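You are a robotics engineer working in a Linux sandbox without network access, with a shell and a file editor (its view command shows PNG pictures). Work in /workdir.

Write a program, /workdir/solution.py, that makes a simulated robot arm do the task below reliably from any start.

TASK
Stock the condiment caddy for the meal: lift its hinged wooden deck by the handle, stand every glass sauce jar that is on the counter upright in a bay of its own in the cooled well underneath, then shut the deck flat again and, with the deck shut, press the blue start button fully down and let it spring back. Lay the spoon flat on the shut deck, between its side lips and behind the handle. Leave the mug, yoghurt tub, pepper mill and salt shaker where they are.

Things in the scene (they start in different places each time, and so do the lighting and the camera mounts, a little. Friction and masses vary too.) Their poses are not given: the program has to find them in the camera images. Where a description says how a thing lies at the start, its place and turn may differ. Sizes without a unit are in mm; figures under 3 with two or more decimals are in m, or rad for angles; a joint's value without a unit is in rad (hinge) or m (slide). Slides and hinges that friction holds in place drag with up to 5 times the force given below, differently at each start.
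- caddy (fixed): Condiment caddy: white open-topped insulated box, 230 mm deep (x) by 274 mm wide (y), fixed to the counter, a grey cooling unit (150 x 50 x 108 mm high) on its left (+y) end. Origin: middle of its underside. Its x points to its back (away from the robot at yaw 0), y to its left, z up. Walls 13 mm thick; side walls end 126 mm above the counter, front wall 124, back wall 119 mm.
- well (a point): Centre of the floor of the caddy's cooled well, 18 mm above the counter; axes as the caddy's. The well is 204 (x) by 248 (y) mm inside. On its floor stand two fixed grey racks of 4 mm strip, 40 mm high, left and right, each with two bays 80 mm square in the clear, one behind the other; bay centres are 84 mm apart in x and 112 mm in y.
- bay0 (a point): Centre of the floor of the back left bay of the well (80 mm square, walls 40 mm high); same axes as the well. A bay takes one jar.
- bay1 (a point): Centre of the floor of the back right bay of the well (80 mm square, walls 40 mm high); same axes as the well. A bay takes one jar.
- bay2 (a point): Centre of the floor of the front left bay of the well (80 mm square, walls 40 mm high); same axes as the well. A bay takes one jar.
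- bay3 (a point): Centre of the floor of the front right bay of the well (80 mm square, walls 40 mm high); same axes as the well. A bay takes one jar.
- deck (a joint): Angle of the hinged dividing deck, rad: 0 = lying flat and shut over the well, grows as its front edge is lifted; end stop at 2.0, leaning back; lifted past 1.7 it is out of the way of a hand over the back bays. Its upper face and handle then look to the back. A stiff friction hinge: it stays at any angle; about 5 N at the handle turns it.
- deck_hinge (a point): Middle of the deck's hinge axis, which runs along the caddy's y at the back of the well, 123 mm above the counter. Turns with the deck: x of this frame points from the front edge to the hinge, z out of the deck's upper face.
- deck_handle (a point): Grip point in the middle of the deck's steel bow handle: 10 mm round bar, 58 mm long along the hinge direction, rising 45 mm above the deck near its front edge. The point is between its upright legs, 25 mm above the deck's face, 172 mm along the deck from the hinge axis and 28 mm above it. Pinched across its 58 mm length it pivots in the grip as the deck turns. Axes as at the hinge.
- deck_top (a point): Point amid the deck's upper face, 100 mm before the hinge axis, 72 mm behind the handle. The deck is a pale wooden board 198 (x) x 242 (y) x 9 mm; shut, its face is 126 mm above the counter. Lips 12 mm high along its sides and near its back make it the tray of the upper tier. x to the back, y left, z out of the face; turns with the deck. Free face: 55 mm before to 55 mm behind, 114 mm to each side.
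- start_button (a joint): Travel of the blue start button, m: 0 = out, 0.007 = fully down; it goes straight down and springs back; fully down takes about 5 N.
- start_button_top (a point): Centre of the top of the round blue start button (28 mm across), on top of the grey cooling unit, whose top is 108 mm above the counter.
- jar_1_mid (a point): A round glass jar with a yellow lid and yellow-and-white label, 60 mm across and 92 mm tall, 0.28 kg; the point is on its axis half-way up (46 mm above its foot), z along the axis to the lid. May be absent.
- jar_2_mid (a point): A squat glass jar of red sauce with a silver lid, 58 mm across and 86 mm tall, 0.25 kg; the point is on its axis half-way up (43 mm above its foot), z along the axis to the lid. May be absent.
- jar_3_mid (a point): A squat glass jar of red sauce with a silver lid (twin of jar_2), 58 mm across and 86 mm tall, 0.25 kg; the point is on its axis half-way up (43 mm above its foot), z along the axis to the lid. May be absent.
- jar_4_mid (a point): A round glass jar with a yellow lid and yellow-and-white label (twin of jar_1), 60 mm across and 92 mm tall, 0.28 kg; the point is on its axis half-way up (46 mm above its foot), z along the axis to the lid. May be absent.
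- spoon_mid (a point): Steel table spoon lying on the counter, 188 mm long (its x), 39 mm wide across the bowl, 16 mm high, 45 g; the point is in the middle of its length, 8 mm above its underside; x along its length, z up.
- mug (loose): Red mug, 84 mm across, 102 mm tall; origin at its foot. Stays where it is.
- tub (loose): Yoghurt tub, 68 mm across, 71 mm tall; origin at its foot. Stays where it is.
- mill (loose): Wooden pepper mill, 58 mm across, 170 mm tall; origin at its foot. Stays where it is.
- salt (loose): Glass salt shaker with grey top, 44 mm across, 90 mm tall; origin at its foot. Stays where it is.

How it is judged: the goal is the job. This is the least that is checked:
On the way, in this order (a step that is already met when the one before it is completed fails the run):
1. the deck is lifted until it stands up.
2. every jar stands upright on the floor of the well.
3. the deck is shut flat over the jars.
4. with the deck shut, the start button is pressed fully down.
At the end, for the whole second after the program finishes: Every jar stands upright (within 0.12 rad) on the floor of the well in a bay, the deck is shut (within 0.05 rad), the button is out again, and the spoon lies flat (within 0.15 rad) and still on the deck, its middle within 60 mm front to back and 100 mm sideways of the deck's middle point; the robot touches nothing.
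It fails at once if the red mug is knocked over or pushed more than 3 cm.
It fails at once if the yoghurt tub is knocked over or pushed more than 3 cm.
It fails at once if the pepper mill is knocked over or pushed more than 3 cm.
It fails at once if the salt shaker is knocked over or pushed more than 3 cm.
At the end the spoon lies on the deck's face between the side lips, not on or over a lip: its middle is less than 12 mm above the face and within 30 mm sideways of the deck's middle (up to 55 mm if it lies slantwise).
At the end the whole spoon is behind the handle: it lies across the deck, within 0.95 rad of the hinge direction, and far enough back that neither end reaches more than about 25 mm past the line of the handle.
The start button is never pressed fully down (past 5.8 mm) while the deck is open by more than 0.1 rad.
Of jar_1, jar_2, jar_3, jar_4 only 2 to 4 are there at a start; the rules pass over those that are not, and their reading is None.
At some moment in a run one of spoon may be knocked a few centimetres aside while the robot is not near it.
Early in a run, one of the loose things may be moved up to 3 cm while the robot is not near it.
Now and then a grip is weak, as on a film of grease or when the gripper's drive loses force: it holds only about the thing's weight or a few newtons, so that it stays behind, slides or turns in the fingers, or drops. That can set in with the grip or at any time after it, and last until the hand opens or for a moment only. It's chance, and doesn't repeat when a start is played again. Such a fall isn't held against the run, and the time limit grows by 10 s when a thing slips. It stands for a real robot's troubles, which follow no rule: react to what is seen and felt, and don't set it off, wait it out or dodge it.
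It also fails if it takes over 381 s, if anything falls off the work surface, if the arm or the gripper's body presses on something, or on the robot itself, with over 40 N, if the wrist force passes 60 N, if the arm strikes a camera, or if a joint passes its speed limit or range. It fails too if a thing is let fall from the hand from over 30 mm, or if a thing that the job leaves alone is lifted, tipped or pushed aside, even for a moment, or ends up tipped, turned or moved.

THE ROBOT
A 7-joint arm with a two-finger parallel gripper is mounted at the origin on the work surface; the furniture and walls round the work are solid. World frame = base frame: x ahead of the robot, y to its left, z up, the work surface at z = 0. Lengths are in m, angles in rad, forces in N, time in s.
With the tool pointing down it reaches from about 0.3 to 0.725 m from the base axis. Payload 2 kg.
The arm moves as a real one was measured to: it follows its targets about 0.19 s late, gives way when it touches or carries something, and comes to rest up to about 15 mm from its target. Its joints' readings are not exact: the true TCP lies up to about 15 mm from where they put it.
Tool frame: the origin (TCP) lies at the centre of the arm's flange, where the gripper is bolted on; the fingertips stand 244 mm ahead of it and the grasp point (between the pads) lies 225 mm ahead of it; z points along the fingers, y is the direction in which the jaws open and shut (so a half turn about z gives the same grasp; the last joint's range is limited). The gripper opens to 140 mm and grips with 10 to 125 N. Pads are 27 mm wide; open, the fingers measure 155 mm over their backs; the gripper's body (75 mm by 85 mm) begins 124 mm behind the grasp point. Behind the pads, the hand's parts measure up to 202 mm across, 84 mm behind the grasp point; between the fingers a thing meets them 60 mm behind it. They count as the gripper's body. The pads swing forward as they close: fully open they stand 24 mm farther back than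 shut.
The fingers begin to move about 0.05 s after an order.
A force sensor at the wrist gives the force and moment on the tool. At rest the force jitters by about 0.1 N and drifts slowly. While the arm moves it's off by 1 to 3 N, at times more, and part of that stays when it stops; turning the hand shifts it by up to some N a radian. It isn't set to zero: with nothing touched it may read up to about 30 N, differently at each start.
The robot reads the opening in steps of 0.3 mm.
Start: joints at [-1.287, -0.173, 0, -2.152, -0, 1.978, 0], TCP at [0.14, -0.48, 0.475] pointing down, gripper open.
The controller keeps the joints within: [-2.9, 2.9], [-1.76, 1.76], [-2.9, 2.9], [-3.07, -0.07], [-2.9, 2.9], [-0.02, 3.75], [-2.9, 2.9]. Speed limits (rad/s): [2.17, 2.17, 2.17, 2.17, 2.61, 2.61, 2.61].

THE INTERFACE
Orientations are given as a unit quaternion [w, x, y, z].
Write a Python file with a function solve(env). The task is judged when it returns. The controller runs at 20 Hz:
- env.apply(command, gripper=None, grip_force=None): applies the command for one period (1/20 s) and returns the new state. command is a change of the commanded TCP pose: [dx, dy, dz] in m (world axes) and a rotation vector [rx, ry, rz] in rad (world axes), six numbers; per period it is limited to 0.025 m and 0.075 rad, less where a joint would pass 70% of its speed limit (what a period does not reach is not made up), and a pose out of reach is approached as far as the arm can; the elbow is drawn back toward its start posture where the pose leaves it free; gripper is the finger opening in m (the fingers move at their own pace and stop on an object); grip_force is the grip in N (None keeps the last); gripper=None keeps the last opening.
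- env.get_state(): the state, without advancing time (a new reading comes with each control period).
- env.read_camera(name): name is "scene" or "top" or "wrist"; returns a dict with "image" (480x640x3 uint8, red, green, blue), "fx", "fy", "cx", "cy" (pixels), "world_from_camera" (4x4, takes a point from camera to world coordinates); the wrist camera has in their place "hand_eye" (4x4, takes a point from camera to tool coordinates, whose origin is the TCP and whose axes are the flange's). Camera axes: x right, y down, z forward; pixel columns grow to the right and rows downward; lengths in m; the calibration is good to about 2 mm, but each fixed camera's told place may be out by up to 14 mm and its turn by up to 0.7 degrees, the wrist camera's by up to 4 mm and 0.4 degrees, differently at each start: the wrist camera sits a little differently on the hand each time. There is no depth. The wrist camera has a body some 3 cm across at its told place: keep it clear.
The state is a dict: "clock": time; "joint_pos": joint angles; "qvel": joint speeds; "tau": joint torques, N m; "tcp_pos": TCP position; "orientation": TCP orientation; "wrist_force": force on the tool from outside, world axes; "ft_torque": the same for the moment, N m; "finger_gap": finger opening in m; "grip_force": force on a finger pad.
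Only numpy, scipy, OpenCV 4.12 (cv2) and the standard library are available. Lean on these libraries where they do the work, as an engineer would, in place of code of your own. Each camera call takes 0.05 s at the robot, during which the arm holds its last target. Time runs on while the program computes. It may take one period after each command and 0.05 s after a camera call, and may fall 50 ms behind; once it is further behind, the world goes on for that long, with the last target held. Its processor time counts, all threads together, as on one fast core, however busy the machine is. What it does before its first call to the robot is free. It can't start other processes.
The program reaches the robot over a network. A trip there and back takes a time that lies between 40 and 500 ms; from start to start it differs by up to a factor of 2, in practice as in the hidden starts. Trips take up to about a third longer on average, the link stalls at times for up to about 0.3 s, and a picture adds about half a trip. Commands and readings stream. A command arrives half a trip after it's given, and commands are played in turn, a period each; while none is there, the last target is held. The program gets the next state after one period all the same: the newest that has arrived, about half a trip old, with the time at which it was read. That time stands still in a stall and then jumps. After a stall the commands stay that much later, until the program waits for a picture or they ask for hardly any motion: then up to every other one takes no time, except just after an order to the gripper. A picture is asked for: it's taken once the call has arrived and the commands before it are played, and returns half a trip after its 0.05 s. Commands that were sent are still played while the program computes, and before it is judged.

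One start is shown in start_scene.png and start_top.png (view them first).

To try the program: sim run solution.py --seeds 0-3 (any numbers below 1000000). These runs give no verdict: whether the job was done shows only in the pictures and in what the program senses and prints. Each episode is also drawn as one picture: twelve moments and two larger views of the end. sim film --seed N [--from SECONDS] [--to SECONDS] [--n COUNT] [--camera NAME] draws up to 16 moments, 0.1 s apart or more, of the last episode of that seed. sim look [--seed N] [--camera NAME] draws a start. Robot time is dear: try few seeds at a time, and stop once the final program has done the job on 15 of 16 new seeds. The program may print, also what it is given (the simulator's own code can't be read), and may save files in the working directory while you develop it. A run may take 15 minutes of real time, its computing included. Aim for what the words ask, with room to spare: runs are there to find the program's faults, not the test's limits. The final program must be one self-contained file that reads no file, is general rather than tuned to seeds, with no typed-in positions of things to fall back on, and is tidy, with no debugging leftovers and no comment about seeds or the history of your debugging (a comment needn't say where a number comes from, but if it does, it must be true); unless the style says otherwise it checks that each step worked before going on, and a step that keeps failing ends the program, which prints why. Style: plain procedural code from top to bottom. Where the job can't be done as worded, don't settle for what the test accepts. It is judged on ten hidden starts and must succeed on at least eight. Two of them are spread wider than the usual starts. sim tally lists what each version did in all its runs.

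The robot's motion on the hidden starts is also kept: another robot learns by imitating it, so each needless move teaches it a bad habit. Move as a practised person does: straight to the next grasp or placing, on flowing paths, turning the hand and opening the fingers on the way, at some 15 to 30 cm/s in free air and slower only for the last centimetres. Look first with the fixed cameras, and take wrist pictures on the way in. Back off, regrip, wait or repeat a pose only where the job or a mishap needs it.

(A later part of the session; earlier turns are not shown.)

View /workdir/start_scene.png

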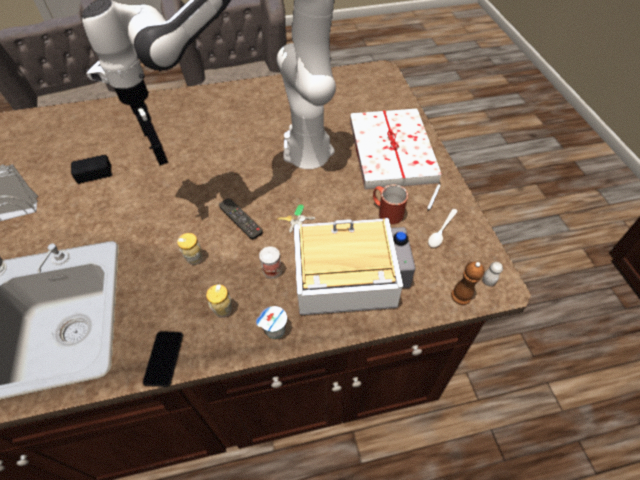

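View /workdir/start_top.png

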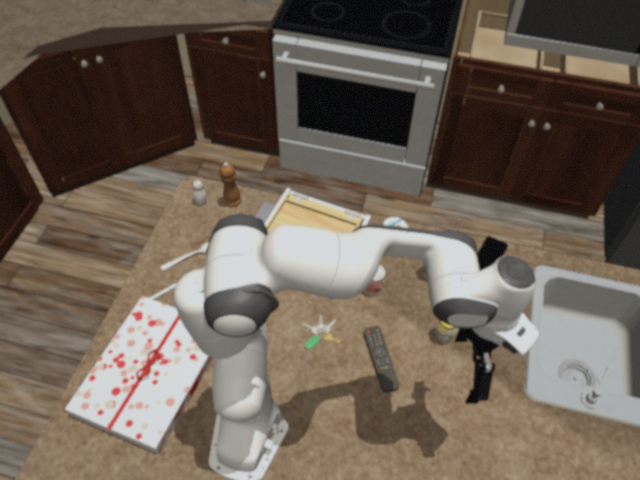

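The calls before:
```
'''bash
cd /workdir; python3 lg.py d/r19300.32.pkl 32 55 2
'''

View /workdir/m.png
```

```text
  32.09 ref [696.9 -46.5 304.1] at [635.  -50.4 353.6] tilt [ 1.6 14.1] trim [-1.1 -2.7 -0.8] F [-0.7 -0.4  0.3] 87.8 0.0 
  32.19 ref [696.9 -46.5 294. ] at [658.5 -48.2 349.9] tilt [15.  14.2] trim [-0.9 -2.9  0.5] F [2.  2.  0.2] 87.8 0.0 
  32.30 ref [696.9 -46.5 285.1] at [673.9 -46.1 340.6] tilt [18.  14.2] trim [ 0.1 -2.8  2. ] F [1.2 1.5 0.7] 87.8 0.0 
  32.40 ref [696.9 -46.5 277.8] at [680.7 -45.  329.6] tilt [ 9.7 14. ] trim [ 1.1 -2.8  4.2] F [ 0.1  0.9 -0.2] 87.8 0.0 
  32.48 ref [696.9 -46.5 272.6] at [683.2 -44.7 321. ] tilt [ 0.3 13.8] trim [ 4.6 -3.   1.9] F [-0.1  0.8  0.2] 87.8 0.0 
  32.58 ref [696.9 -46.5 269.5] at [684.9 -45.  308.9] tilt [-14.7  13.5] trim [ 5.7 -3.1  0.8] F [-0.4 -0.  -0.1] 87.8 0.0 
  32.69 ref [696.9 -46.5 268. ] at [685.5 -45.6 298.2] tilt [-28.8  13.3] trim [ 7.1 -3.4 -0.8] F [-0.3  0.4 -0.4] 87.8 0.0 
  32.80 ref [696.9 -46.5 267.7] at [687.2 -46.1 289.6] tilt [-36.2  12.7] trim [ 7.9 -3.4 -1.4] F [-0.1  0.2 -0.4] 87.8 0.0 
  32.90 ref [696.9 -46.5 267.7] at [691.4 -46.3 284.2] tilt [-32.1  11.3] trim [ 8.1 -3.4 -1.6] F [-1.2  0.4 -1.1] 87.8 0.0 
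  32.99 ref [696.9 -46.5 267.7] at [696.1 -46.4 280. ] tilt [-23.4   9.6] trim [ 7.3 -3.3 -1.3] F [-0.4  0.4 -0.1] 87.8 0.0 
  33.10 ref [696.9 -46.5 267.7] at [699.3 -46.4 274.6] tilt [-17.7   7.5] trim [ 6.3 -3.2 -1.7] F [-1.1  1.1 -1. ] 87.8 0.0 
  33.19 ref [696.9 -46.5 267.7] at [700.9 -46.5 270.7] tilt [-15.2   6. ] trim [ 5.8 -3.3 -3.1] F [ 0.2  0.2 -0.7] 87.8 0.0 
  33.27 ref [696.9 -46.5 267.7] at [702.1 -46.6 268.1] tilt [-12.9   4.6] trim [ 5.2 -3.3 -3.2] F [-0.3  0.4 -0.6] 87.8 0.0 
  33.38 ref [696.9 -46.5 267.7] at [703.5 -46.8 266.2] tilt [-10.    3.1] trim [ 4.4 -3.3 -2.6] F [-0.5  0.6 -0.2] 87.8 0.0 
  33.48 ref [696.9 -46.5 267.7] at [704.8 -46.9 265.1] tilt [-7.   1.6] trim [ 3.2 -3.2 -1.7] F [-0.1  0.7  0.1] 87.8 0.0 
  33.58 ref [696.9 -46.5 267.7] at [705.4 -46.9 264.3] tilt [-4.9  0.4] trim [ 1.7 -3.1 -1.1] F [-0.7  0.9  0. ] 87.8 0.0 
  33.67 ref [696.9 -46.5 267.7] at [705.7 -47.1 263.6] tilt [-2.6 -1. ] trim [ 0.4 -3.  -0.6] F [-0.5  0.4  0. ] 87.8 0.0 0.0
  33.78 ref [696.9 -46.5 267.7] at [705.4 -47.3 262.8] tilt [-0.7 -2.5] trim [ 0.4 -3.  -0.6] F [-0.9  0.6  0.3] 87.8 0.0 
  33.90 ref [696.9 -46.5 267.7] at [704.5 -47.5 262.7] tilt [ 0.6 -4. ] trim [ 0.4 -3.  -0.6] F [-0.6  0.4  0. ] 87.8 0.0 
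  33.99 ref [696.9 -46.5 267.7] at [703.5 -47.6 263.3] tilt [ 1.3 -5.2] trim [ 0.4 -3.  -0.6] F [-0.1 -0.  -0.4] 87.8 0.0 
  34.09 ref [696.9 -46.5 267.7] at [702.2 -47.8 264.3] tilt [ 1.8 -6.3] trim [ 0.4 -3.  -0.6] F [0.3 0.9 0.4] 87.2 0.0 
  34.18 ref [696.9 -46.5 267.7] at [700.9 -48.  265.2] tilt [ 2.1 -7.2] trim [ 0.4 -3.  -0.6] F [-0.4  0.8 -0.1] 65.7 0.0 
  34.29 ref [696.  -46.4 268.1] at [701.1 -44.9 266.5] tilt [ 6.2 -3.3] trim [ 0.4 -3.  -0.6] F [0.6 1.2 0.3] 55.0 51.3 
  34.40 ref [691.2 -45.8 270.1] at [701.1 -44.9 266.5] tilt [ 7.4 -3.5] trim [ 0.4 -3.  -0.6] F [0.6 1.3 0.3] 55.0 51.4 
  34.47 ref [682.3 -44.6 273.2] at [701.1 -44.9 266.6] tilt [ 7.6 -3.5] trim [ 0.4 -3.  -0.6] F [0.8 1.4 0.3] 55.0 51.4 
  34.58 ref [669.3 -42.9 276.9] at [701.1 -44.9 266.6] tilt [ 7.7 -3.5] trim [ 0.4 -3.  -0.6] F [0.8 1.5 0.2] 55.0 51.4 
  34.70 ref [653.1 -40.7 279.9] at [701.1 -44.9 266.6] tilt [ 7.7 -3.6] trim [ 0.4 -3.  -0.6] F [0.6 1.6 0.1] 55.0 51.4 
  34.79 ref [636.6 -38.6 281.4] at [701.1 -44.9 266.6] tilt [ 7.7 -3.7] trim [ 0.4 -3.  -0.6] F [1.1 1.4 0. ] 55.0 51.4 
  34.90 ref [620.1 -36.4 282. ] at [701.1 -44.9 266.6] tilt [ 9.8 -4.2] trim [ 0.4 -3.  -0.6] F [ 2.4  1.1 -1.6] 55.0 51.3 
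  35.00 ref [603.6 -34.2 282. ] at [701.1 -44.9 266.8] tilt [16.6 -5.3] trim [ 0.4 -3.  -0.6] F [ 4.7  0.9 -3. ] 55.0 51.2 
  35.09 ref [587.2 -32.  282.2] at [699.5 -44.7 267.6] tilt [24.7 -6.7] trim [ 0.4 -3.  -0.6] F [ 6.3  0.6 -3.3] 55.0 51.2 
  35.20 ref [570.7 -29.8 281. ] at [691.8 -43.7 270.6] tilt [29.6 -8.4] trim [ 0.4 -3.  -0.6] F [ 6.4  1.9 -4. ] 55.0 51.1 
  35.29 ref [554.3 -27.7 276.9] at [681.2 -42.4 273.9] tilt [ 31.  -10.2] trim [ 0.4 -3.  -0.6] F [ 6.2  0.7 -3.7] 55.0 51.2 
  35.40 ref [538.4 -25.5 270. ] at [666.  -40.4 277.4] tilt [ 32.2 -12.5] trim [ 0.4 -3.  -0.6] F [ 5.6  3.3 -2.2] 55.0 51.4 
  35.49 ref [523.2 -23.5 261. ] at [651.4 -38.6 279.6] tilt [ 31.1 -14.4] trim [ 0.4 -3.  -0.6] F [ 6.9  2.3 -3.7] 55.0 51.8 
  35.59 ref [509.2 -21.7 249.9] at [634.3 -36.5 280.7] tilt [ 27.3 -16.1] trim [ 0.4 -3.  -0.6] F [ 5.8  2.2 -3.6] 55.0 52.1 
  35.70 ref [496.1 -19.9 237.9] at [615.9 -34.2 280.1] tilt [ 22.1 -17.6] trim [ 0.4 -3.  -0.6] F [ 6.2  1.6 -4.7] 55.0 52.5 
  35.78 ref [484.  -18.4 224.8] at [602.5 -32.4 278.5] tilt [ 19.4 -18.2] trim [ 0.4 -3.  -0.6] F [ 8.8  1.9 -1.8] 55.0 52.9 
  35.88 ref [474.  -17.  209.5] at [587.2 -30.4 275.4] tilt [ 17.8 -18.1] trim [ 0.4 -3.  -0.6] F [ 8.7  2.6 -1.5] 55.0 53.5 
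  36.00 ref [464.6 -15.8 194.4] at [570.  -28.2 270.2] tilt [ 17.7 -17.5] trim [ 0.4 -3.  -0.6] F [7.8 2.4 2.4] 55.0 54.1 
  36.10 ref [456.  -14.6 179.2] at [555.2 -26.2 264.1] tilt [ 17.7 -16.1] trim [ 0.4 -3.  -0.6] F [6.2 4.1 2. ] 55.0 54.6 
  36.19 ref [449.8 -13.8 162.3] at [541.8 -24.4 257. ] tilt [ 17.7 -14.3] trim [ 0.4 -3.  -0.6] F [5.8 3.9 5.6] 55.0 55.2 
  36.30 ref [446.8 -13.4 143.6] at [526.  -22.2 246.9] tilt [ 16.9 -11.9] trim [ 0.4 -3.  -0.6] F [3.5 3.7 6.7] 55.0 55.8 
  36.39 ref [444.4 -13.1 125.6] at [513.2 -20.4 236.8] tilt [15.9 -9.9] trim [ 0.4 -3.  -0.6] F [3.9 4.  7.3] 55.0 56.4 
  36.49 ref [444.4 -13.1 108.5] at [499.7 -18.5 223.7] tilt [12.9 -8. ] trim [ 0.4 -3.  -0.6] F [0.4 3.3 8.8] 55.0 56.8 
  36.60 ref [445.8 -13.3  96.4] at [485.7 -16.5 207.2] tilt [ 6.2 -6.1] trim [ 0.4 -3.  -0.6] F [1.  4.4 8.6] 55.0 57.2 
  36.69 ref [448.7 -13.7  89.6] at [475.3 -15.  191.5] tilt [-0.2 -4.5] trim [ 0.4 -3.  -0.6] F [-1.5  4.7  9.2] 55.0 57.5 
  36.80 ref [450.6 -13.9  86.1] at [465.3 -13.5 171.5] tilt [-7.6 -2.7] trim [ 0.4 -3.  -0.6] F [-0.6  5.7  7.2] 55.0 57.9 
  36.90 ref [451.8 -14.1  85. ] at [458.7 -12.4 153.3] tilt [-9.3 -1.3] trim [ 0.4 -3.  -0.6] F [-0.7  5.2  6.3] 55.0 58.3 
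  36.98 ref [452.7 -14.2  84.9] at [455.  -11.7 138.8] tilt [-9.5 -0.6] trim [ 0.4 -3.  -0.6] F [-1.   6.2  6.8] 55.0 58.6 
  37.10 ref [453.6 -13.2 106.5] at [454.2 -11.5 134.2] tilt [-9.  -0.4] trim [ 0.4 -3.  -0.6] F [-6.1  5.6 25.7] 55.0 61.9 
  37.20 ref [454.7 -12.  133.4] at [454.3 -11.5 134.1] tilt [-8.7 -0.3] trim [ 0.4 -3.  -0.6] F [-8.2  5.8 29.4] 55.0 62.2 
  37.29 ref [455.  -11.7 138.8] at [454.3 -11.5 134.1] tilt [-8.5 -0.2] trim [ 0.4 -3.  -0.6] F [-9.3  5.8 31.3] 55.0 62.4 0.088
P 38.52 ref [455.  -11.7 139. ] at [454.5 -11.7 134.9] tilt [-6.6 -2.3] trim [ 0.4 -3.  -0.6] F [-0.1  0.6  0.3] 87.8 0.0 
  38.58 ref [455.  -11.7 139.7] at [454.5 -11.7 134.9] tilt [-6.6 -2.3] trim [ 0.5 -3.  -0.1] F [-0.   0.6  0.3] 87.8 0.0 
  38.65 ref [455.  -11.7 145.3] at [454.5 -11.7 134.9] tilt [-6.6 -2.2] trim [ 0.6 -3.   0.9] F [-0.1  0.7  0.1] 87.8 0.0 
  38.77 ref [455.1 -11.2 158.8] at [454.5 -11.7 134.9] tilt [-6.6 -2.3] trim [ 0.7 -3.   1.5] F [-0.1  0.6  0.4] 87.8 0.0 
  38.88 ref [456.6  -7.4 177.1] at [454.7 -11.8 135.2] tilt [-6.  -2.3] trim [ 0.7 -3.   2.1] F [-0.1  0.5  0.1] 87.8 0.0 
  38.98 ref [460.6   3.6 192.5] at [455.3 -11.8 136.7] tilt [-2.6 -2.4] trim [ 0.7 -3.   2.4] F [-0.1  0.4 -0.9] 87.8 0.0 
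  39.06 ref [467.7  22.8 200. ] at [457.5 -12.  140.7] tilt [ 5.8 -2.9] trim [ 0.4 -3.   2.4] F [-1.2 -0.7 -0.6] 87.8 0.0 
  39.17 ref [476.7  47.4 201.8] at [459.7 -11.7 152.6] tilt [12.1 -3.4] trim [-0.5 -2.9  1.9] F [-0.9  0.4 -2.1] 87.8 0.0 
  39.27 ref [486.4  73.6 201.9] at [462.   -8.7 170. ] tilt [15.7 -4. ] trim [-1.5 -2.9  2.1] F [-1.   0.5 -1.5] 87.8 0.0 
  39.37 ref [495.8  99.1 201.9] at [466.8   0.5 188. ] tilt [23.8 -6.1] trim [-2.7 -3.1  2.4] F [ 0.1 -1.6  2.4] 87.8 0.0 
  39.47 ref [503.7 120.6 201.9] at [473.1  17.9 200.4] tilt [ 33.  -10.1] trim [-3.8 -2.8  2.6] F [ 0.2 -0.2  1.7] 87.8 0.0 
  39.58 ref [508.8 134.5 201.9] at [479.5  44.2 206.7] tilt [ 39.5 -14.4] trim [-4.1 -2.1  2. ] F [-2.2  0.   0.7] 87.8 0.0 
  39.67 ref [511.  140.3 201.9] at [485.6  71.2 207.8] tilt [ 40.3 -16.1] trim [-3.8 -2.1  0.5] F [ 0.7 -0.1 -1.5] 87.8 0.0 
  39.77 ref [511.4 141.4 201.9] at [491.3  95.  207.1] tilt [ 36.9 -15.2] trim [-2.9 -2.4 -0.6] F [-0.   2.  -0.3] 87.8 0.0 
  39.87 ref [511.4 141.4 201.9] at [497.2 116.8 205.6] tilt [ 30.2 -12.4] trim [-1.9 -3.  -1.2] F [ 0.3  2.1 -0.5] 87.8 0.0 
  39.97 ref [511.4 141.4 201.9] at [502.4 130.9 203.6] tilt [21.8 -9.1] trim [-1.1 -3.4 -1. ] F [-0.6  2.6  0.5] 87.8 0.0 
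P 40.38 ref [511.4 141.4 201.8] at [512.8 134.2 197.9] tilt [-0.9 -4.7] trim [-0.8 -3.4 -0.7] F [0.3 0.8 0.1] 87.8 0.0 0.0
  40.38 ref [511.4 141.5 201.5] at [512.9 134.2 197.9] tilt [-1.  -4.6] trim [-1.  -2.3 -0.7] F [ 0.2  0.6 -0.3] 87.8 0.0 
  40.52 ref [511.4 141.5 199.1] at [513.3 134.  198.5] tilt [-1.3 -4.5] trim [-1.5 -0.6 -0.7] F [-0.2  0.6 -0.1] 87.8 0.0 
  40.62 ref [511.3 141.7 193.1] at [513.3 134.4 198.7] tilt [-1.2 -4.5] trim [-1.9  0.7 -0.7] F [-0.1  0.8 -0.1] 82.2 0.0 
  40.73 ref [511.2 141.9 183.5] at [513.2 134.8 198.9] tilt [-1.2 -4.4] trim [-2.2  1.5 -0.7] F [-0.4  0.8 -0.2] 55.3 0.0 
  40.83 ref [511.1 142.3 171.9] at [513.  135.6 198.7] tilt [-1.6 -4.3] trim [-2.4  2.2 -0.7] F [-0.2  0.8  0.2] 30.3 0.0 
  40.91 ref [511.  142.6 160.1] at [512.4 136.7 197.7] tilt [-3.5 -4.4] trim [-2.5  2.8 -0.7] F [0.2 1.2 0. ] 9.5 0.0 
  41.02 ref [511.  142.8 149.4] at [510.7 138.4 193.6] tilt [-11.2  -5.2] trim [-2.5  3.2 -0.7] F [-0.2  1.2  0.3] 0.0 0.0 
  41.12 ref [510.9 143.  140.7] at [508.6 139.4 187. ] tilt [-20.4  -6.2] trim [-2.   3.3 -0.7] F [-0.3  0.6  0.3] 0.0 0.0 
  41.22 ref [510.9 143.1 134.2] at [508.1 140.7 176.4] tilt [-24.1  -5.4] trim [-1.3  3.4 -0.7] F [-1.  -0.1  2. ] 0.0 0.0 
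  41.33 ref [510.9 143.1 128.9] at [507.8 141.9 162.8] tilt [-26.3  -3.9] trim [-0.7  3.3 -0.7] F [0.1 1.2 0. ] 0.0 0.0 
  41.42 ref [510.9 143.1 123.9] at [507.6 142.7 151.7] tilt [-27.3  -2.5] trim [-0.3  3.3 -0.7] F [-1.4  0.4 -0.9] 0.0 0.0 
  41.51 ref [510.9 143.1 118.9] at [507.8 143.2 142.5] tilt [-26.7  -1. ] trim [ 0.   3.2 -0.7] F [ 0.2  0.3 -0.1] 0.0 0.0 
  41.61 ref [510.9 143.1 113.9] at [508.2 143.6 135.1] tilt [-24.2   0.6] trim [ 0.3  3.2 -0.7] F [-0.1  0.6 -0.4] 0.0 0.0 
  41.71 ref [510.9 143.1 108.9] at [508.4 143.7 130.4] tilt [-21.6   1.7] trim [ 0.5  3.1 -0.7] F [-1.3  0.7  2.7] 0.0 1.5 
  41.83 ref [510.9 143.1 103.9] at [508.4 143.8 127.8] tilt [-18.1   2.5] trim [ 0.8  3.  -0.7] F [-2.5 -0.2  3.8] 0.0 2.1 
  41.92 ref [510.9 143.1  98.9] at [508.5 143.8 126.2] tilt [-15.1   3.2] trim [ 1.2  2.9 -0.7] F [-5.2 -0.5 14.4] 0.0 7.6 
  42.01 ref [510.9 143.1  96.2] at [508.5 143.9 126.2] tilt [-14.1   3.3] trim [ 1.4  2.8 -0.7] F [-5.7 -0.8 13.8] 0.0 6.9 
  42.16 ref [510.9 143.1  95.9] at [508.5 143.9 126. ] tilt [-11.6   3.6] trim [ 1.7  2.7 -0.7] F [-6.7 -1.2 17.7] 0.0 8.8 0.07
  42.27 ref [510.9 143.1  97.8] at [508.5 143.9 125.9] tilt [-8.6  4.1] trim [ 1.9  2.6 -3.3] F [-7.3 -1.5 20.2] 0.0 9.8 
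  42.38 ref [510.9 143.1 104.6] at [508.6 143.9 125.9] tilt [-5.5  4.7] trim [ 2.1  2.6 -5.9] F [-5.2  1.4 18.6] 2.2 9.5 
  42.48 ref [510.9 143.1 117.8] at [512.4 151.5 125.9] tilt [ 9.8 15.1] trim [ 1.9  2.3 -8.7] F [-5.7  8.9 14.7] 26.2 7.6 
  42.58 ref [510.9 143.1 135.9] at [514.6 163.3 124.8] tilt [22.9 22.8] trim [  1.   -0.7 -12. ] F [-0.7  8.1  9.7] 53.4 4.3 
  42.68 ref [510.9 143.2 155.7] at [515.6 166.9 122.2] tilt [26.  24.5] trim [  0.1  -5.8 -16.2] F [-1.7  8.  14.7] 69.8 8.1 
  42.78 ref [510.9 145.1 174.4] at [515.7 163.5 121.1] tilt [24.4 22.3] trim [ -0.7 -10.  -16.5] F [-1.5  7.3  4.1] 69.8 5.4 
  42.88 ref [511.2 152.9 189. ] at [516.  163.5 121.3] tilt [23.6 25.2] trim [ -1.4 -12.3 -14.5] F [ 0.3  8.1 -3. ] 69.8 3.8 
  42.98 ref [511.8 169.5 197.4] at [515.9 163.3 122.9] tilt [20.5 24.3] trim [ -1.9 -13.9 -12.7] F [ 1.3  9.9 -6.3] 69.8 4.8 
  43.08 ref [512.7 193.6 200.7] at [513.8 158.4 130.9] tilt [ 5.  14.5] trim [ -2.2 -14.9 -11.4] F [-0.9  1.7 -2.2] 70.2 0.0 
  43.18 ref [513.6 221.1 201.5] at [513.2 148.3 150.1] tilt [-7.1  3.2] trim [ -1.9 -14.1 -11. ] F [ 1.2 -2.1  1.3] 70.2 0.0 
  43.27 ref [514.6 249.1 202.1] at [514.4 148.8 168.2] tilt [-5.3  1.5] trim [ -2.  -12.8 -11.8] F [ 0.3 -1.2  1.5] 70.2 0.0 
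  43.38 ref [515.6 277.1 202.7] at [514.9 160.3 182.9] tilt [0.4 2.5] trim [ -2.6 -13.3 -12.4] F [ 2.  -0.3  0.7] 70.2 0.0 
  43.48 ref [516.6 305.1 203.2] at [514.  182.9 190.9] tilt [7.7 5.1] trim [ -3.2 -13.8 -10.2] F [ 2.  -0.1  1. ] 70.2 0.0 
  43.58 ref [517.6 332.1 203.7] at [511.6 212.3 194. ] tilt [13.6  8.7] trim [ -3.1 -13.8  -8.3] F [-1.1 -0.8  1.4] 70.2 0.0 
  43.67 ref [518.4 354.4 204.2] at [508.8 242.7 193.9] tilt [15.4 10.2] trim [ -2.1 -13.8  -7. ] F [-1.2  2.6  1. ] 70.2 0.0 
  43.77 ref [518.8 368.2 204.5] at [506.5 270.9 193.4] tilt [12.1  9.2] trim [ -0.2 -13.3  -5.9] F [-0.3  1.9  0.3] 70.2 0.0 
  43.80 ref [519.  373.7 204.6] at [506.2 277.6 193.5] tilt [10.9  8.7] trim [  1.7 -12.8  -5.2] F [ 1.   3.  -0.5] 70.2 0.0 
  43.80 ref [519.1 374.6 204.6] at [506.2 277.6 193.5] tilt [10.9  8.7] trim [  1.7 -12.8  -5.2] F [ 1.   3.  -0.5] 70.2 0.0 
  44.08 ref [519.1 374.6 204.6] at [508.8 342.9 198.6] tilt [-1.3  4.1] trim [  2.5 -12.8  -4.8] F [0.6 2.  0.9] 70.2 0.0 
P 44.75 ref [519.1 374.6 204.5] at [520.9 363.7 198.8] tilt [-8.4  2.4] trim [  3.4 -13.1  -4.1] F [-0.4  1.1  0.2] 70.2 0.0 0.032
  44.85 ref [519.3 374.7 202.6] at [521.1 363.6 199. ] tilt [-8.2  2.3] trim [  2.8 -10.   -4.1] F [-0.6  1.   0.2] 70.2 0.0 
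  44.95 ref [520.2 375.  195.9] at [521.2 363.6 199.1] tilt [-8.2  2.3] trim [ 2.3 -7.7 -4.1] F [-0.5  0.9  0.2] 69.2 0.0 
  45.06 ref [521.8 375.7 182.8] at [521.3 363.5 199.1] tilt [-7.9  2.1] trim [ 1.9 -6.1 -4.1] F [-0.3  0.8 -0. ] 43.6 0.0 
  45.16 ref [524.  376.5 165. ] at [521.  364.1 198.8] tilt [-7.8  1.2] trim [ 1.7 -5.  -4.1] F [-0.4  1.1  0.5] 31.9 0.0 
  45.27 ref [525.9 377.3 146. ] at [519.4 365.5 196.3] tilt [-10.6  -1.6] trim [ 1.7 -3.5 -4.1] F [-1.5  0.3  0.9] 31.9 0.0 
  45.36 ref [527.2 377.8 128.1] at [517.4 366.5 190.7] tilt [-17.   -7.1] trim [ 2.2 -2.3 -4.1] F [-1.   1.5  0.9] 31.9 0.0 
  45.47 ref [527.7 378.  111.3] at [518.4 369.1 178.6] tilt [-20.5 -10.5] trim [ 3.2 -1.3 -4.1] F [-1.5  1.4  0.3] 31.9 0.0 
  45.49 ref [527.8 378.1  95.1] at [519.1 369.8 174.9] tilt [-20.4 -10.5] trim [ 3.9 -0.9 -4.1] F [-1.6  0.6 -0.4] 31.9 0.0 
  45.66 ref [527.8 378.1  79.3] at [523.9 374.1 142.7] tilt [-20.2 -10.8] trim [ 3.9 -0.7 -4.1] F [-0.5  0.2  0.2] 31.9 0.0 
  45.75 ref [527.8 378.1  64.5] at [525.3 375.2 125. ] tilt [-22.1 -12.3] trim [ 3.9 -0.6 -4.1] F [-0.9  0.8 -2.4] 31.9 0.0 
  45.86 ref [527.8 378.1  51.5] at [526.2 375.9 111.4] tilt [-23.9 -13.4] trim [ 4.1 -0.2 -4.1] F [-0.6  0.9 -0.2] 31.9 0.0 
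  45.96 ref [527.8 378.1  40.2] at [528.  377.1 101. ] tilt [-19.  -10.1] trim [ 4.1 -0.1 -4.1] F [-0.2  0.7  0.1] 31.9 0.0 
  46.06 ref [527.8 378.1  30.3] at [528.8 377.6  88.7] tilt [-15.   -7.8] trim [ 3.9 -0.1 -4.1] F [-1.1  1.4  0.9] 31.9 0.0 
  46.17 ref [527.8 378.1  21.6] at [528.8 377.7  72.9] tilt [-11.8  -6.4] trim [ 3.6 -0.2 -4.1] F [0.4 0.4 1.5] 31.9 0.0 
  46.25 ref [527.8 378.1  14.4] at [528.6 377.7  60.4] tilt [-9.9 -5.6] trim [ 3.4 -0.2 -4.1] F [-1.4  0.5 -0.5] 31.9 0.0 
  46.37 ref [527.8 378.1   8.7] at [528.2 377.7  44.5] tilt [-7.5 -4.6] trim [ 3.4 -0.2 -4.1] F [-1.1  0.1 -0.9] 31.9 0.0 
  46.46 ref [527.8 378.1   4.6] at [527.9 377.6  34. ] tilt [-6.2 -4.1] trim [ 3.5 -0.1 -4.1] F [-0.1 -1.2 -0.2] 31.9 0.0 
  46.57 ref [527.8 378.1   2. ] at [527.4 377.4  23.9] tilt [-5.3 -4.2] trim [ 3.6  0.1 -4.1] F [-1.   0.2 -1.7] 31.9 0.0 
  46.66 ref [527.8 378.1   1. ] at [527.2 377.2  16.9] tilt [-4.7 -4.5] trim [ 3.7  0.2 -4.1] F [-0.4  1.1 -1.2] 31.9 0.0 
  46.76 ref [527.8 378.1   0.8] at [527.2 377.   10.6] tilt [-3.9 -4.9] trim [ 3.8  0.3 -4.1] F [-1.4  0.8 -0.2] 31.9 0.0 
  46.87 ref [527.8 378.1   0.8] at [527.5 377.7   5.6] tilt [-1.9 -4.1] trim [ 3.8  0.5 -4.1] F [-1.2  1.2  0.7] 31.9 0.9 
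  46.97 ref [527.8 378.1   0.8] at [527.8 378.7   3. ] tilt [ 0.2 -3.3] trim [ 3.8  0.4 -4.1] F [-0.4  0.8  0.5] 31.9 0.3 
  47.06 ref [527.8 378.1   0.8] at [528.1 378.9   2.4] tilt [ 1.6 -3.8] trim [ 3.7  0.1 -4.1] F [-1.2  0.8  3.4] 31.9 2.1 
  47.15 ref [527.8 378.1   0.8] at [528.1 378.8   2.3] tilt [ 2.2 -4.6] trim [ 3.6 -0.1 -4.1] F [-1.8  0.6  3.6] 31.9 2.0 
  47.21 ref [527.8 378.1   0.8] at [528.1 378.9   2.3] tilt [ 2.5 -5. ] trim [ 3.6 -0.1 -4.1] F [-2.   0.8  4.3] 31.9 2.5 0.0
  47.26 ref [527.8 378.1   0.8] at [528.1 378.8   2.3] tilt [ 2.7 -5.4] trim [ 3.6 -0.1 -4.1] F [-2.1  0.4  4.8] 31.9 2.6 
  47.36 ref [527.8 378.1   0.8] at [528.1 378.8   2.3] tilt [ 3.2 -6. ] trim [ 3.6 -0.1 -4.1] F [-2.2  0.3  4.8] 31.9 2.7 
  47.46 ref [527.8 378.1   0.8] at [528.1 378.8   2.3] tilt [ 3.7 -6.6] trim [ 3.6 -0.1 -4.1] F [-2.2  0.5  5.3] 31.9 2.6 
  47.55 ref [527.8 378.1   0.8] at [528.5 379.6   3. ] tilt [ 5.6 -5.8] trim [ 3.6 -0.1 -4.1] F [-1.   1.4  1.3] 26.5 39.0 
  47.65 ref [527.8 378.1   1.6] at [528.8 379.4   2.8] tilt [ 6.8 -6.3] trim [ 3.5 -0.3 -4.4] F [-2.2  1.5  3.1] 26.5 39.8 
  47.77 ref [527.8 378.1   6.4] at [528.8 379.4   2.8] tilt [ 7.1 -6.7] trim [ 3.2 -0.7 -4.9] F [-2.3  1.6  4. ] 26.5 40.3 
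  47.86 ref [527.8 378.1  18.4] at [528.8 379.4   2.7] tilt [ 7.2 -7. ] trim [ 3.  -0.9 -5.2] F [-2.4  1.6  4.6] 26.5 40.4 
  47.97 ref [527.8 378.1  37.6] at [528.8 379.3   2.7] tilt [ 7.5 -7.4] trim [ 2.9 -1.  -5.4] F [-2.3  1.7  5.1] 26.5 40.6 
  48.07 ref [527.8 378.1  60.8] at [528.8 379.3   2.8] tilt [ 7.4 -7.3] trim [ 2.8 -1.1 -5.5] F [-2.2  1.7  4.4] 26.5 40.3 
  48.17 ref [527.8 378.1  84.8] at [529.  379.2   2.9] tilt [ 7.5 -7. ] trim [ 2.7 -1.3 -5.2] F [-0.8  1.4  0.3] 26.5 39.1 
  48.26 ref [527.8 378.1 108.8] at [531.  377.6   4.3] tilt [10.2 -7.4] trim [ 2.4 -1.3 -4.5] F [-0.7  0.6 -2.1] 26.5 38.9 
  48.35 ref [527.8 378.1 132.8] at [535.  376.8  10.5] tilt [18.6 -4.3] trim [ 1.4 -0.9 -4. ] F [ 0.5  0.6 -1.1] 26.5 39.0 
  48.47 ref [527.8 377.9 156.7] at [537.5 376.2  28.9] tilt [23.5 -3. ] trim [-0.4 -0.5 -4. ] F [ 0.2  1.4 -2. ] 26.5 39.0 
  48.56 ref [527.8 375.3 178.4] at [538.2 376.1  51. ] tilt [24.2 -3.1] trim [-2.2 -0.1 -4.3] F [ 0.7  1.3 -1.8] 26.5 39.0 
  48.67 ref [528.  365.8 194.3] at [538.6 375.9  81.3] tilt [25.6 -2.5] trim [-3.7  0.2 -4.3] F [-1.7  2.9 -1.7] 26.5 39.0 
  48.77 ref [528.4 347.3 202.4] at [537.9 375.6 109.5] tilt [26.1 -2. ] trim [-4.9  0.4 -4.4] F [-0.4  1.5 -1.3] 26.5 39.0 
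  48.86 ref [529.  321.9 204.7] at [536.  375.2 133.8] tilt [24.6 -2.2] trim [-5.6  0.7 -4.1] F [-0.8  1.2 -0.8] 26.5 39.0 
  48.96 ref [529.6 294.1 204.9] at [533.6 374.3 157.6] tilt [22.2 -2.5] trim [-5.9  1.1 -3.9] F [-1.2  2.6 -0.3] 26.5 39.0 
  49.04 ref [530.2 266.1 204.9] at [532.1 371.7 174.3] tilt [21.1 -2.8] trim [-6.   1.8 -3.9] F [-1.2  2.4  1. ] 26.5 39.0 
  49.17 ref [530.8 238.1 204.9] at [531.9 360.4 191.8] tilt [20.3 -4.4] trim [-6.   2.3 -3.3] F [-1.6  3.5  1.3] 26.5 39.0 
  49.26 ref [531.4 210.1 204.9] at [535.  344.5 198.6] tilt [19.5 -5. ] trim [-6.7  1.9 -2.2] F [-1.6  2.3  2.3] 26.5 39.0 
  49.37 ref [532.  182.1 204.9] at [538.7 316.1 200.2] tilt [13.2 -8.7] trim [-8.3  1.  -1.6] F [0.5 2.3 0.3] 26.5 39.0 
  49.47 ref [532.6 154.1 204.9] at [540.2 284.8 199.1] tilt [  2.1 -14.1] trim [-10.4   1.1  -1. ] F [-0.6  0.2 -3.1] 26.5 39.0 
  49.57 ref [533.2 126.1 204.9] at [540.2 253.3 198.3] tilt [ -8.6 -18.1] trim [-12.    1.3  -0.1] F [2.8 0.9 1.5] 26.5 39.0 
  49.67 ref [533.8  98.1 204.9] at [539.2 223.1 198.7] tilt [-16.8 -20.1] trim [-12.9   2.    0.7] F [-1.   3.3 -1.2] 26.5 39.0 
  49.76 ref [534.4  70.1 205. ] at [537.4 196.1 199.8] tilt [-22.6 -20.8] trim [-13.2   3.1   1.3] F [-0.1  2.6  0.3] 26.5 39.0 
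  49.87 ref [535.   42.2 205. ] at [534.5 164.5 201.3] tilt [-28.4 -20.4] trim [-12.9   3.4   1.7] F [ 0.9  0.5 -0.8] 26.5 39.0 
  49.95 ref [535.5  15.6 205. ] at [531.9 140.7 202.5] tilt [-31.6 -18.6] trim [-12.1   4.3   1.8] F [0.7 0.4 0. ] 26.5 39.0 
  50.07 ref [536.   -5.7 205. ] at [529.3 108.2 203.9] tilt [-31.  -13.5] trim [-11.3   4.6   1.6] F [-1.2 -1.  -2.2] 26.5 39.0 
  50.14 ref [536.3 -18.5 205. ] at [528.1  87.8 204.6] tilt [-29.1  -9.5] trim [-10.3   4.6   1.5] F [ 1.3  1.5 -2. ] 26.5 39.0 
  50.26 ref [536.4 -23.2 205. ] at [526.9  56.2 205.4] tilt [-25.4  -3.1] trim [-9.3  4.8  1.4] F [-0.7 -0.1  0.7] 26.5 39.0 
  50.36 ref [536.4 -23.9 205. ] at [526.4  29.6 205.7] tilt [-21.8   1.7] trim [-8.1  4.8  1.2] F [-1.3  0.5  0.4] 26.5 39.0 
  50.46 ref [536.4 -23.9 205. ] at [526.2   5.3 205.7] tilt [-18.3   5.3] trim [-6.9  5.1  1.2] F [-0.1  1.1 -0.5] 26.5 39.0 
P 50.98 ref [536.4 -23.9 204.9] at [528.8 -22.4 205.3] tilt [-5.8  6.8] trim [-5.6  5.4  1.2] F [-1.   1.3 -0.4] 26.5 39.0 
  51.08 ref [536.4 -23.9 203.8] at [529.  -21.3 205.4] tilt [-5.4  6.7] trim [-3.7  4.8  1.2] F [-1.5  1.2 -0.4] 26.5 39.0 
  51.17 ref [536.4 -23.9 199.7] at [529.  -21.3 205.4] tilt [-5.4  6.6] trim [-2.4  4.2  1.2] F [-1.6  1.2 -0.1] 26.5 39.0 
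  51.27 ref [536.4 -23.9 191.8] at [529.1 -21.7 205.4] tilt [-5.1  6.6] trim [-1.4  3.8  1.2] F [-1.5  1.  -0.5] 26.5 39.0 
  51.37 ref [536.4 -23.9 180.9] at [529.6 -21.9 205.5] tilt [-3.6  6.4] trim [-0.8  3.6  1.2] F [-1.3  1.  -0.4] 26.5 39.0 
  51.49 ref [536.4 -23.9 169. ] at [530.9 -22.3 205. ] tilt [0.8 5.8] trim [-0.3  3.5  1.2] F [-1.5  0.7  0.4] 26.5 39.0 
  51.58 ref [536.4 -23.9 157.5] at [531.7 -22.8 202.3] tilt [4.7 5.1] trim [0.1 3.5 1.2] F [-1.5  1.1  0.8] 26.5 39.0 
  51.68 ref [536.4 -23.9 147.6] at [532.6 -23.5 195.7] tilt [8.1 3.8] trim [0.6 3.4 1.2] F [-1.4  0.3  0.5] 26.5 39.0 
  51.78 ref [536.4 -23.9 139.9] at [533.2 -23.9 185.3] tilt [9.3 2.6] trim [0.9 3.5 1.2] F [-1.5  2.   0.5] 26.5 39.0 
  51.89 ref [536.4 -23.9 134.2] at [533.4 -24.  171.7] tilt [7.9 1.5] trim [1.3 3.5 1.2] F [-1.3  1.9  0.7] 26.5 39.0 
  51.98 ref [536.4 -23.9 130.3] at [533.4 -24.1 160.3] tilt [5.3 0.7] trim [1.6 3.5 1.2] F [-1.3  1.5  1.1] 26.5 39.0 
  52.09 ref [536.4 -23.9 128. ] at [533.4 -24.  148.7] tilt [ 1.6 -0.1] trim [2.  3.5 1.2] F [ 0.4  0.6 -0.1] 26.5 39.0 
  52.17 ref [536.4 -23.9 127.2] at [533.5 -24.1 141.9] tilt [-1.  -0.4] trim [2.4 3.5 1.2] F [-0.8  1.9 -0.3] 26.5 39.0 
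  52.28 ref [536.4 -23.9 127.1] at [533.9 -24.1 135.6] tilt [-3.  -0.4] trim [2.7 3.6 1.2] F [-1.   1.  -1.1] 26.5 39.0 
  52.38 ref [536.4 -23.9 127.1] at [534.3 -24.1 132.3] tilt [-3.6 -0.3] trim [3.  3.6 1.2] F [-1.2  0.9 -1.2] 26.5 39.0 
  52.48 ref [536.4 -23.9 127.1] at [534.8 -24.2 130.3] tilt [-3.7  0.2] trim [3.1 3.6 1.2] F [-1.8  1.1 -0.3] 26.5 39.0 
  52.58 ref [536.4 -23.9 127.1] at [534.9 -24.1 129.9] tilt [-3.9  0.5] trim [3.2 3.7 1.2] F [-2.1  1.   0.1] 26.5 39.0 
  52.68 ref [536.4 -23.9 127.1] at [535.  -24.1 130. ] tilt [-3.4  0.9] trim [3.4 3.7 1.2] F [-2.   0.8  0.4] 26.5 39.0 0.04
  52.79 ref [536.4 -23.9 127.1] at [535.2 -24.2 130. ] tilt [-3.   1.1] trim [3.4 3.7 1.2] F [-1.8  0.6  0.5] 26.5 39.0 
  52.88 ref [536.4 -23.9 127.2] at [535.3 -24.2 130. ] tilt [-2.6  1.2] trim [3.4 3.7 1.2] F [-1.8  0.5  0.2] 26.5 39.0 
  52.99 ref [536.4 -23.9 129.9] at [536.  -24.2 130.2] tilt [-0.6  1.3] trim [3.6 3.7 0.3] F [-1.   0.6  0.1] 39.8 0.0 
  53.08 ref [536.4 -23.9 139.3] at [536.4 -24.2 130.3] tilt [0.6 1.3] trim [ 3.5  3.8 -0.3] F [-1.1  0.7 -0.1] 40.1 0.0 
  53.19 ref [536.4 -23.9 157.9] at [536.5 -24.1 130.3] tilt [0.9 1.4] trim [ 3.5  3.8 -0.8] F [-1.3  0.7  0.1] 40.1 0.0 
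  53.28 ref [536.4 -23.9 183.2] at [536.5 -24.1 130.3] tilt [0.9 1.6] trim [ 3.4  3.8 -1.2] F [-1.5  0.6 -0.1] 40.1 0.0 
  53.38 ref [536.4 -23.9 209.9] at [536.8 -24.  130.6] tilt [1.6 1.7] trim [ 3.4  3.8 -1.1] F [-1.7  0.7 -0.8] 40.1 0.0 
  53.48 ref [536.4 -23.9 231.8] at [540.2 -24.  135.4] tilt [10.2  1.8] trim [ 3.1  3.8 -0.8] F [-1.3  0.5 -2.3] 40.1 0.0 
  53.59 ref [536.4 -23.9 245.1] at [542.6 -23.5 150.5] tilt [13.6  3.4] trim [ 1.9  3.8 -0.5] F [-2.1  1.4 -2. ] 40.1 0.0 
  53.69 ref [536.4 -23.9 250.3] at [543.6 -22.7 174.4] tilt [13.8  5.9] trim [ 0.6  3.7 -0.5] F [0.2 1.3 0. ] 40.1 0.0 
  53.78 ref [536.4 -23.9 251.1] at [544.3 -22.  200.6] tilt [17.4  8.2] trim [-0.7  3.3 -0.7] F [ 0.9  2.9 -1.7] 40.1 0.0
```

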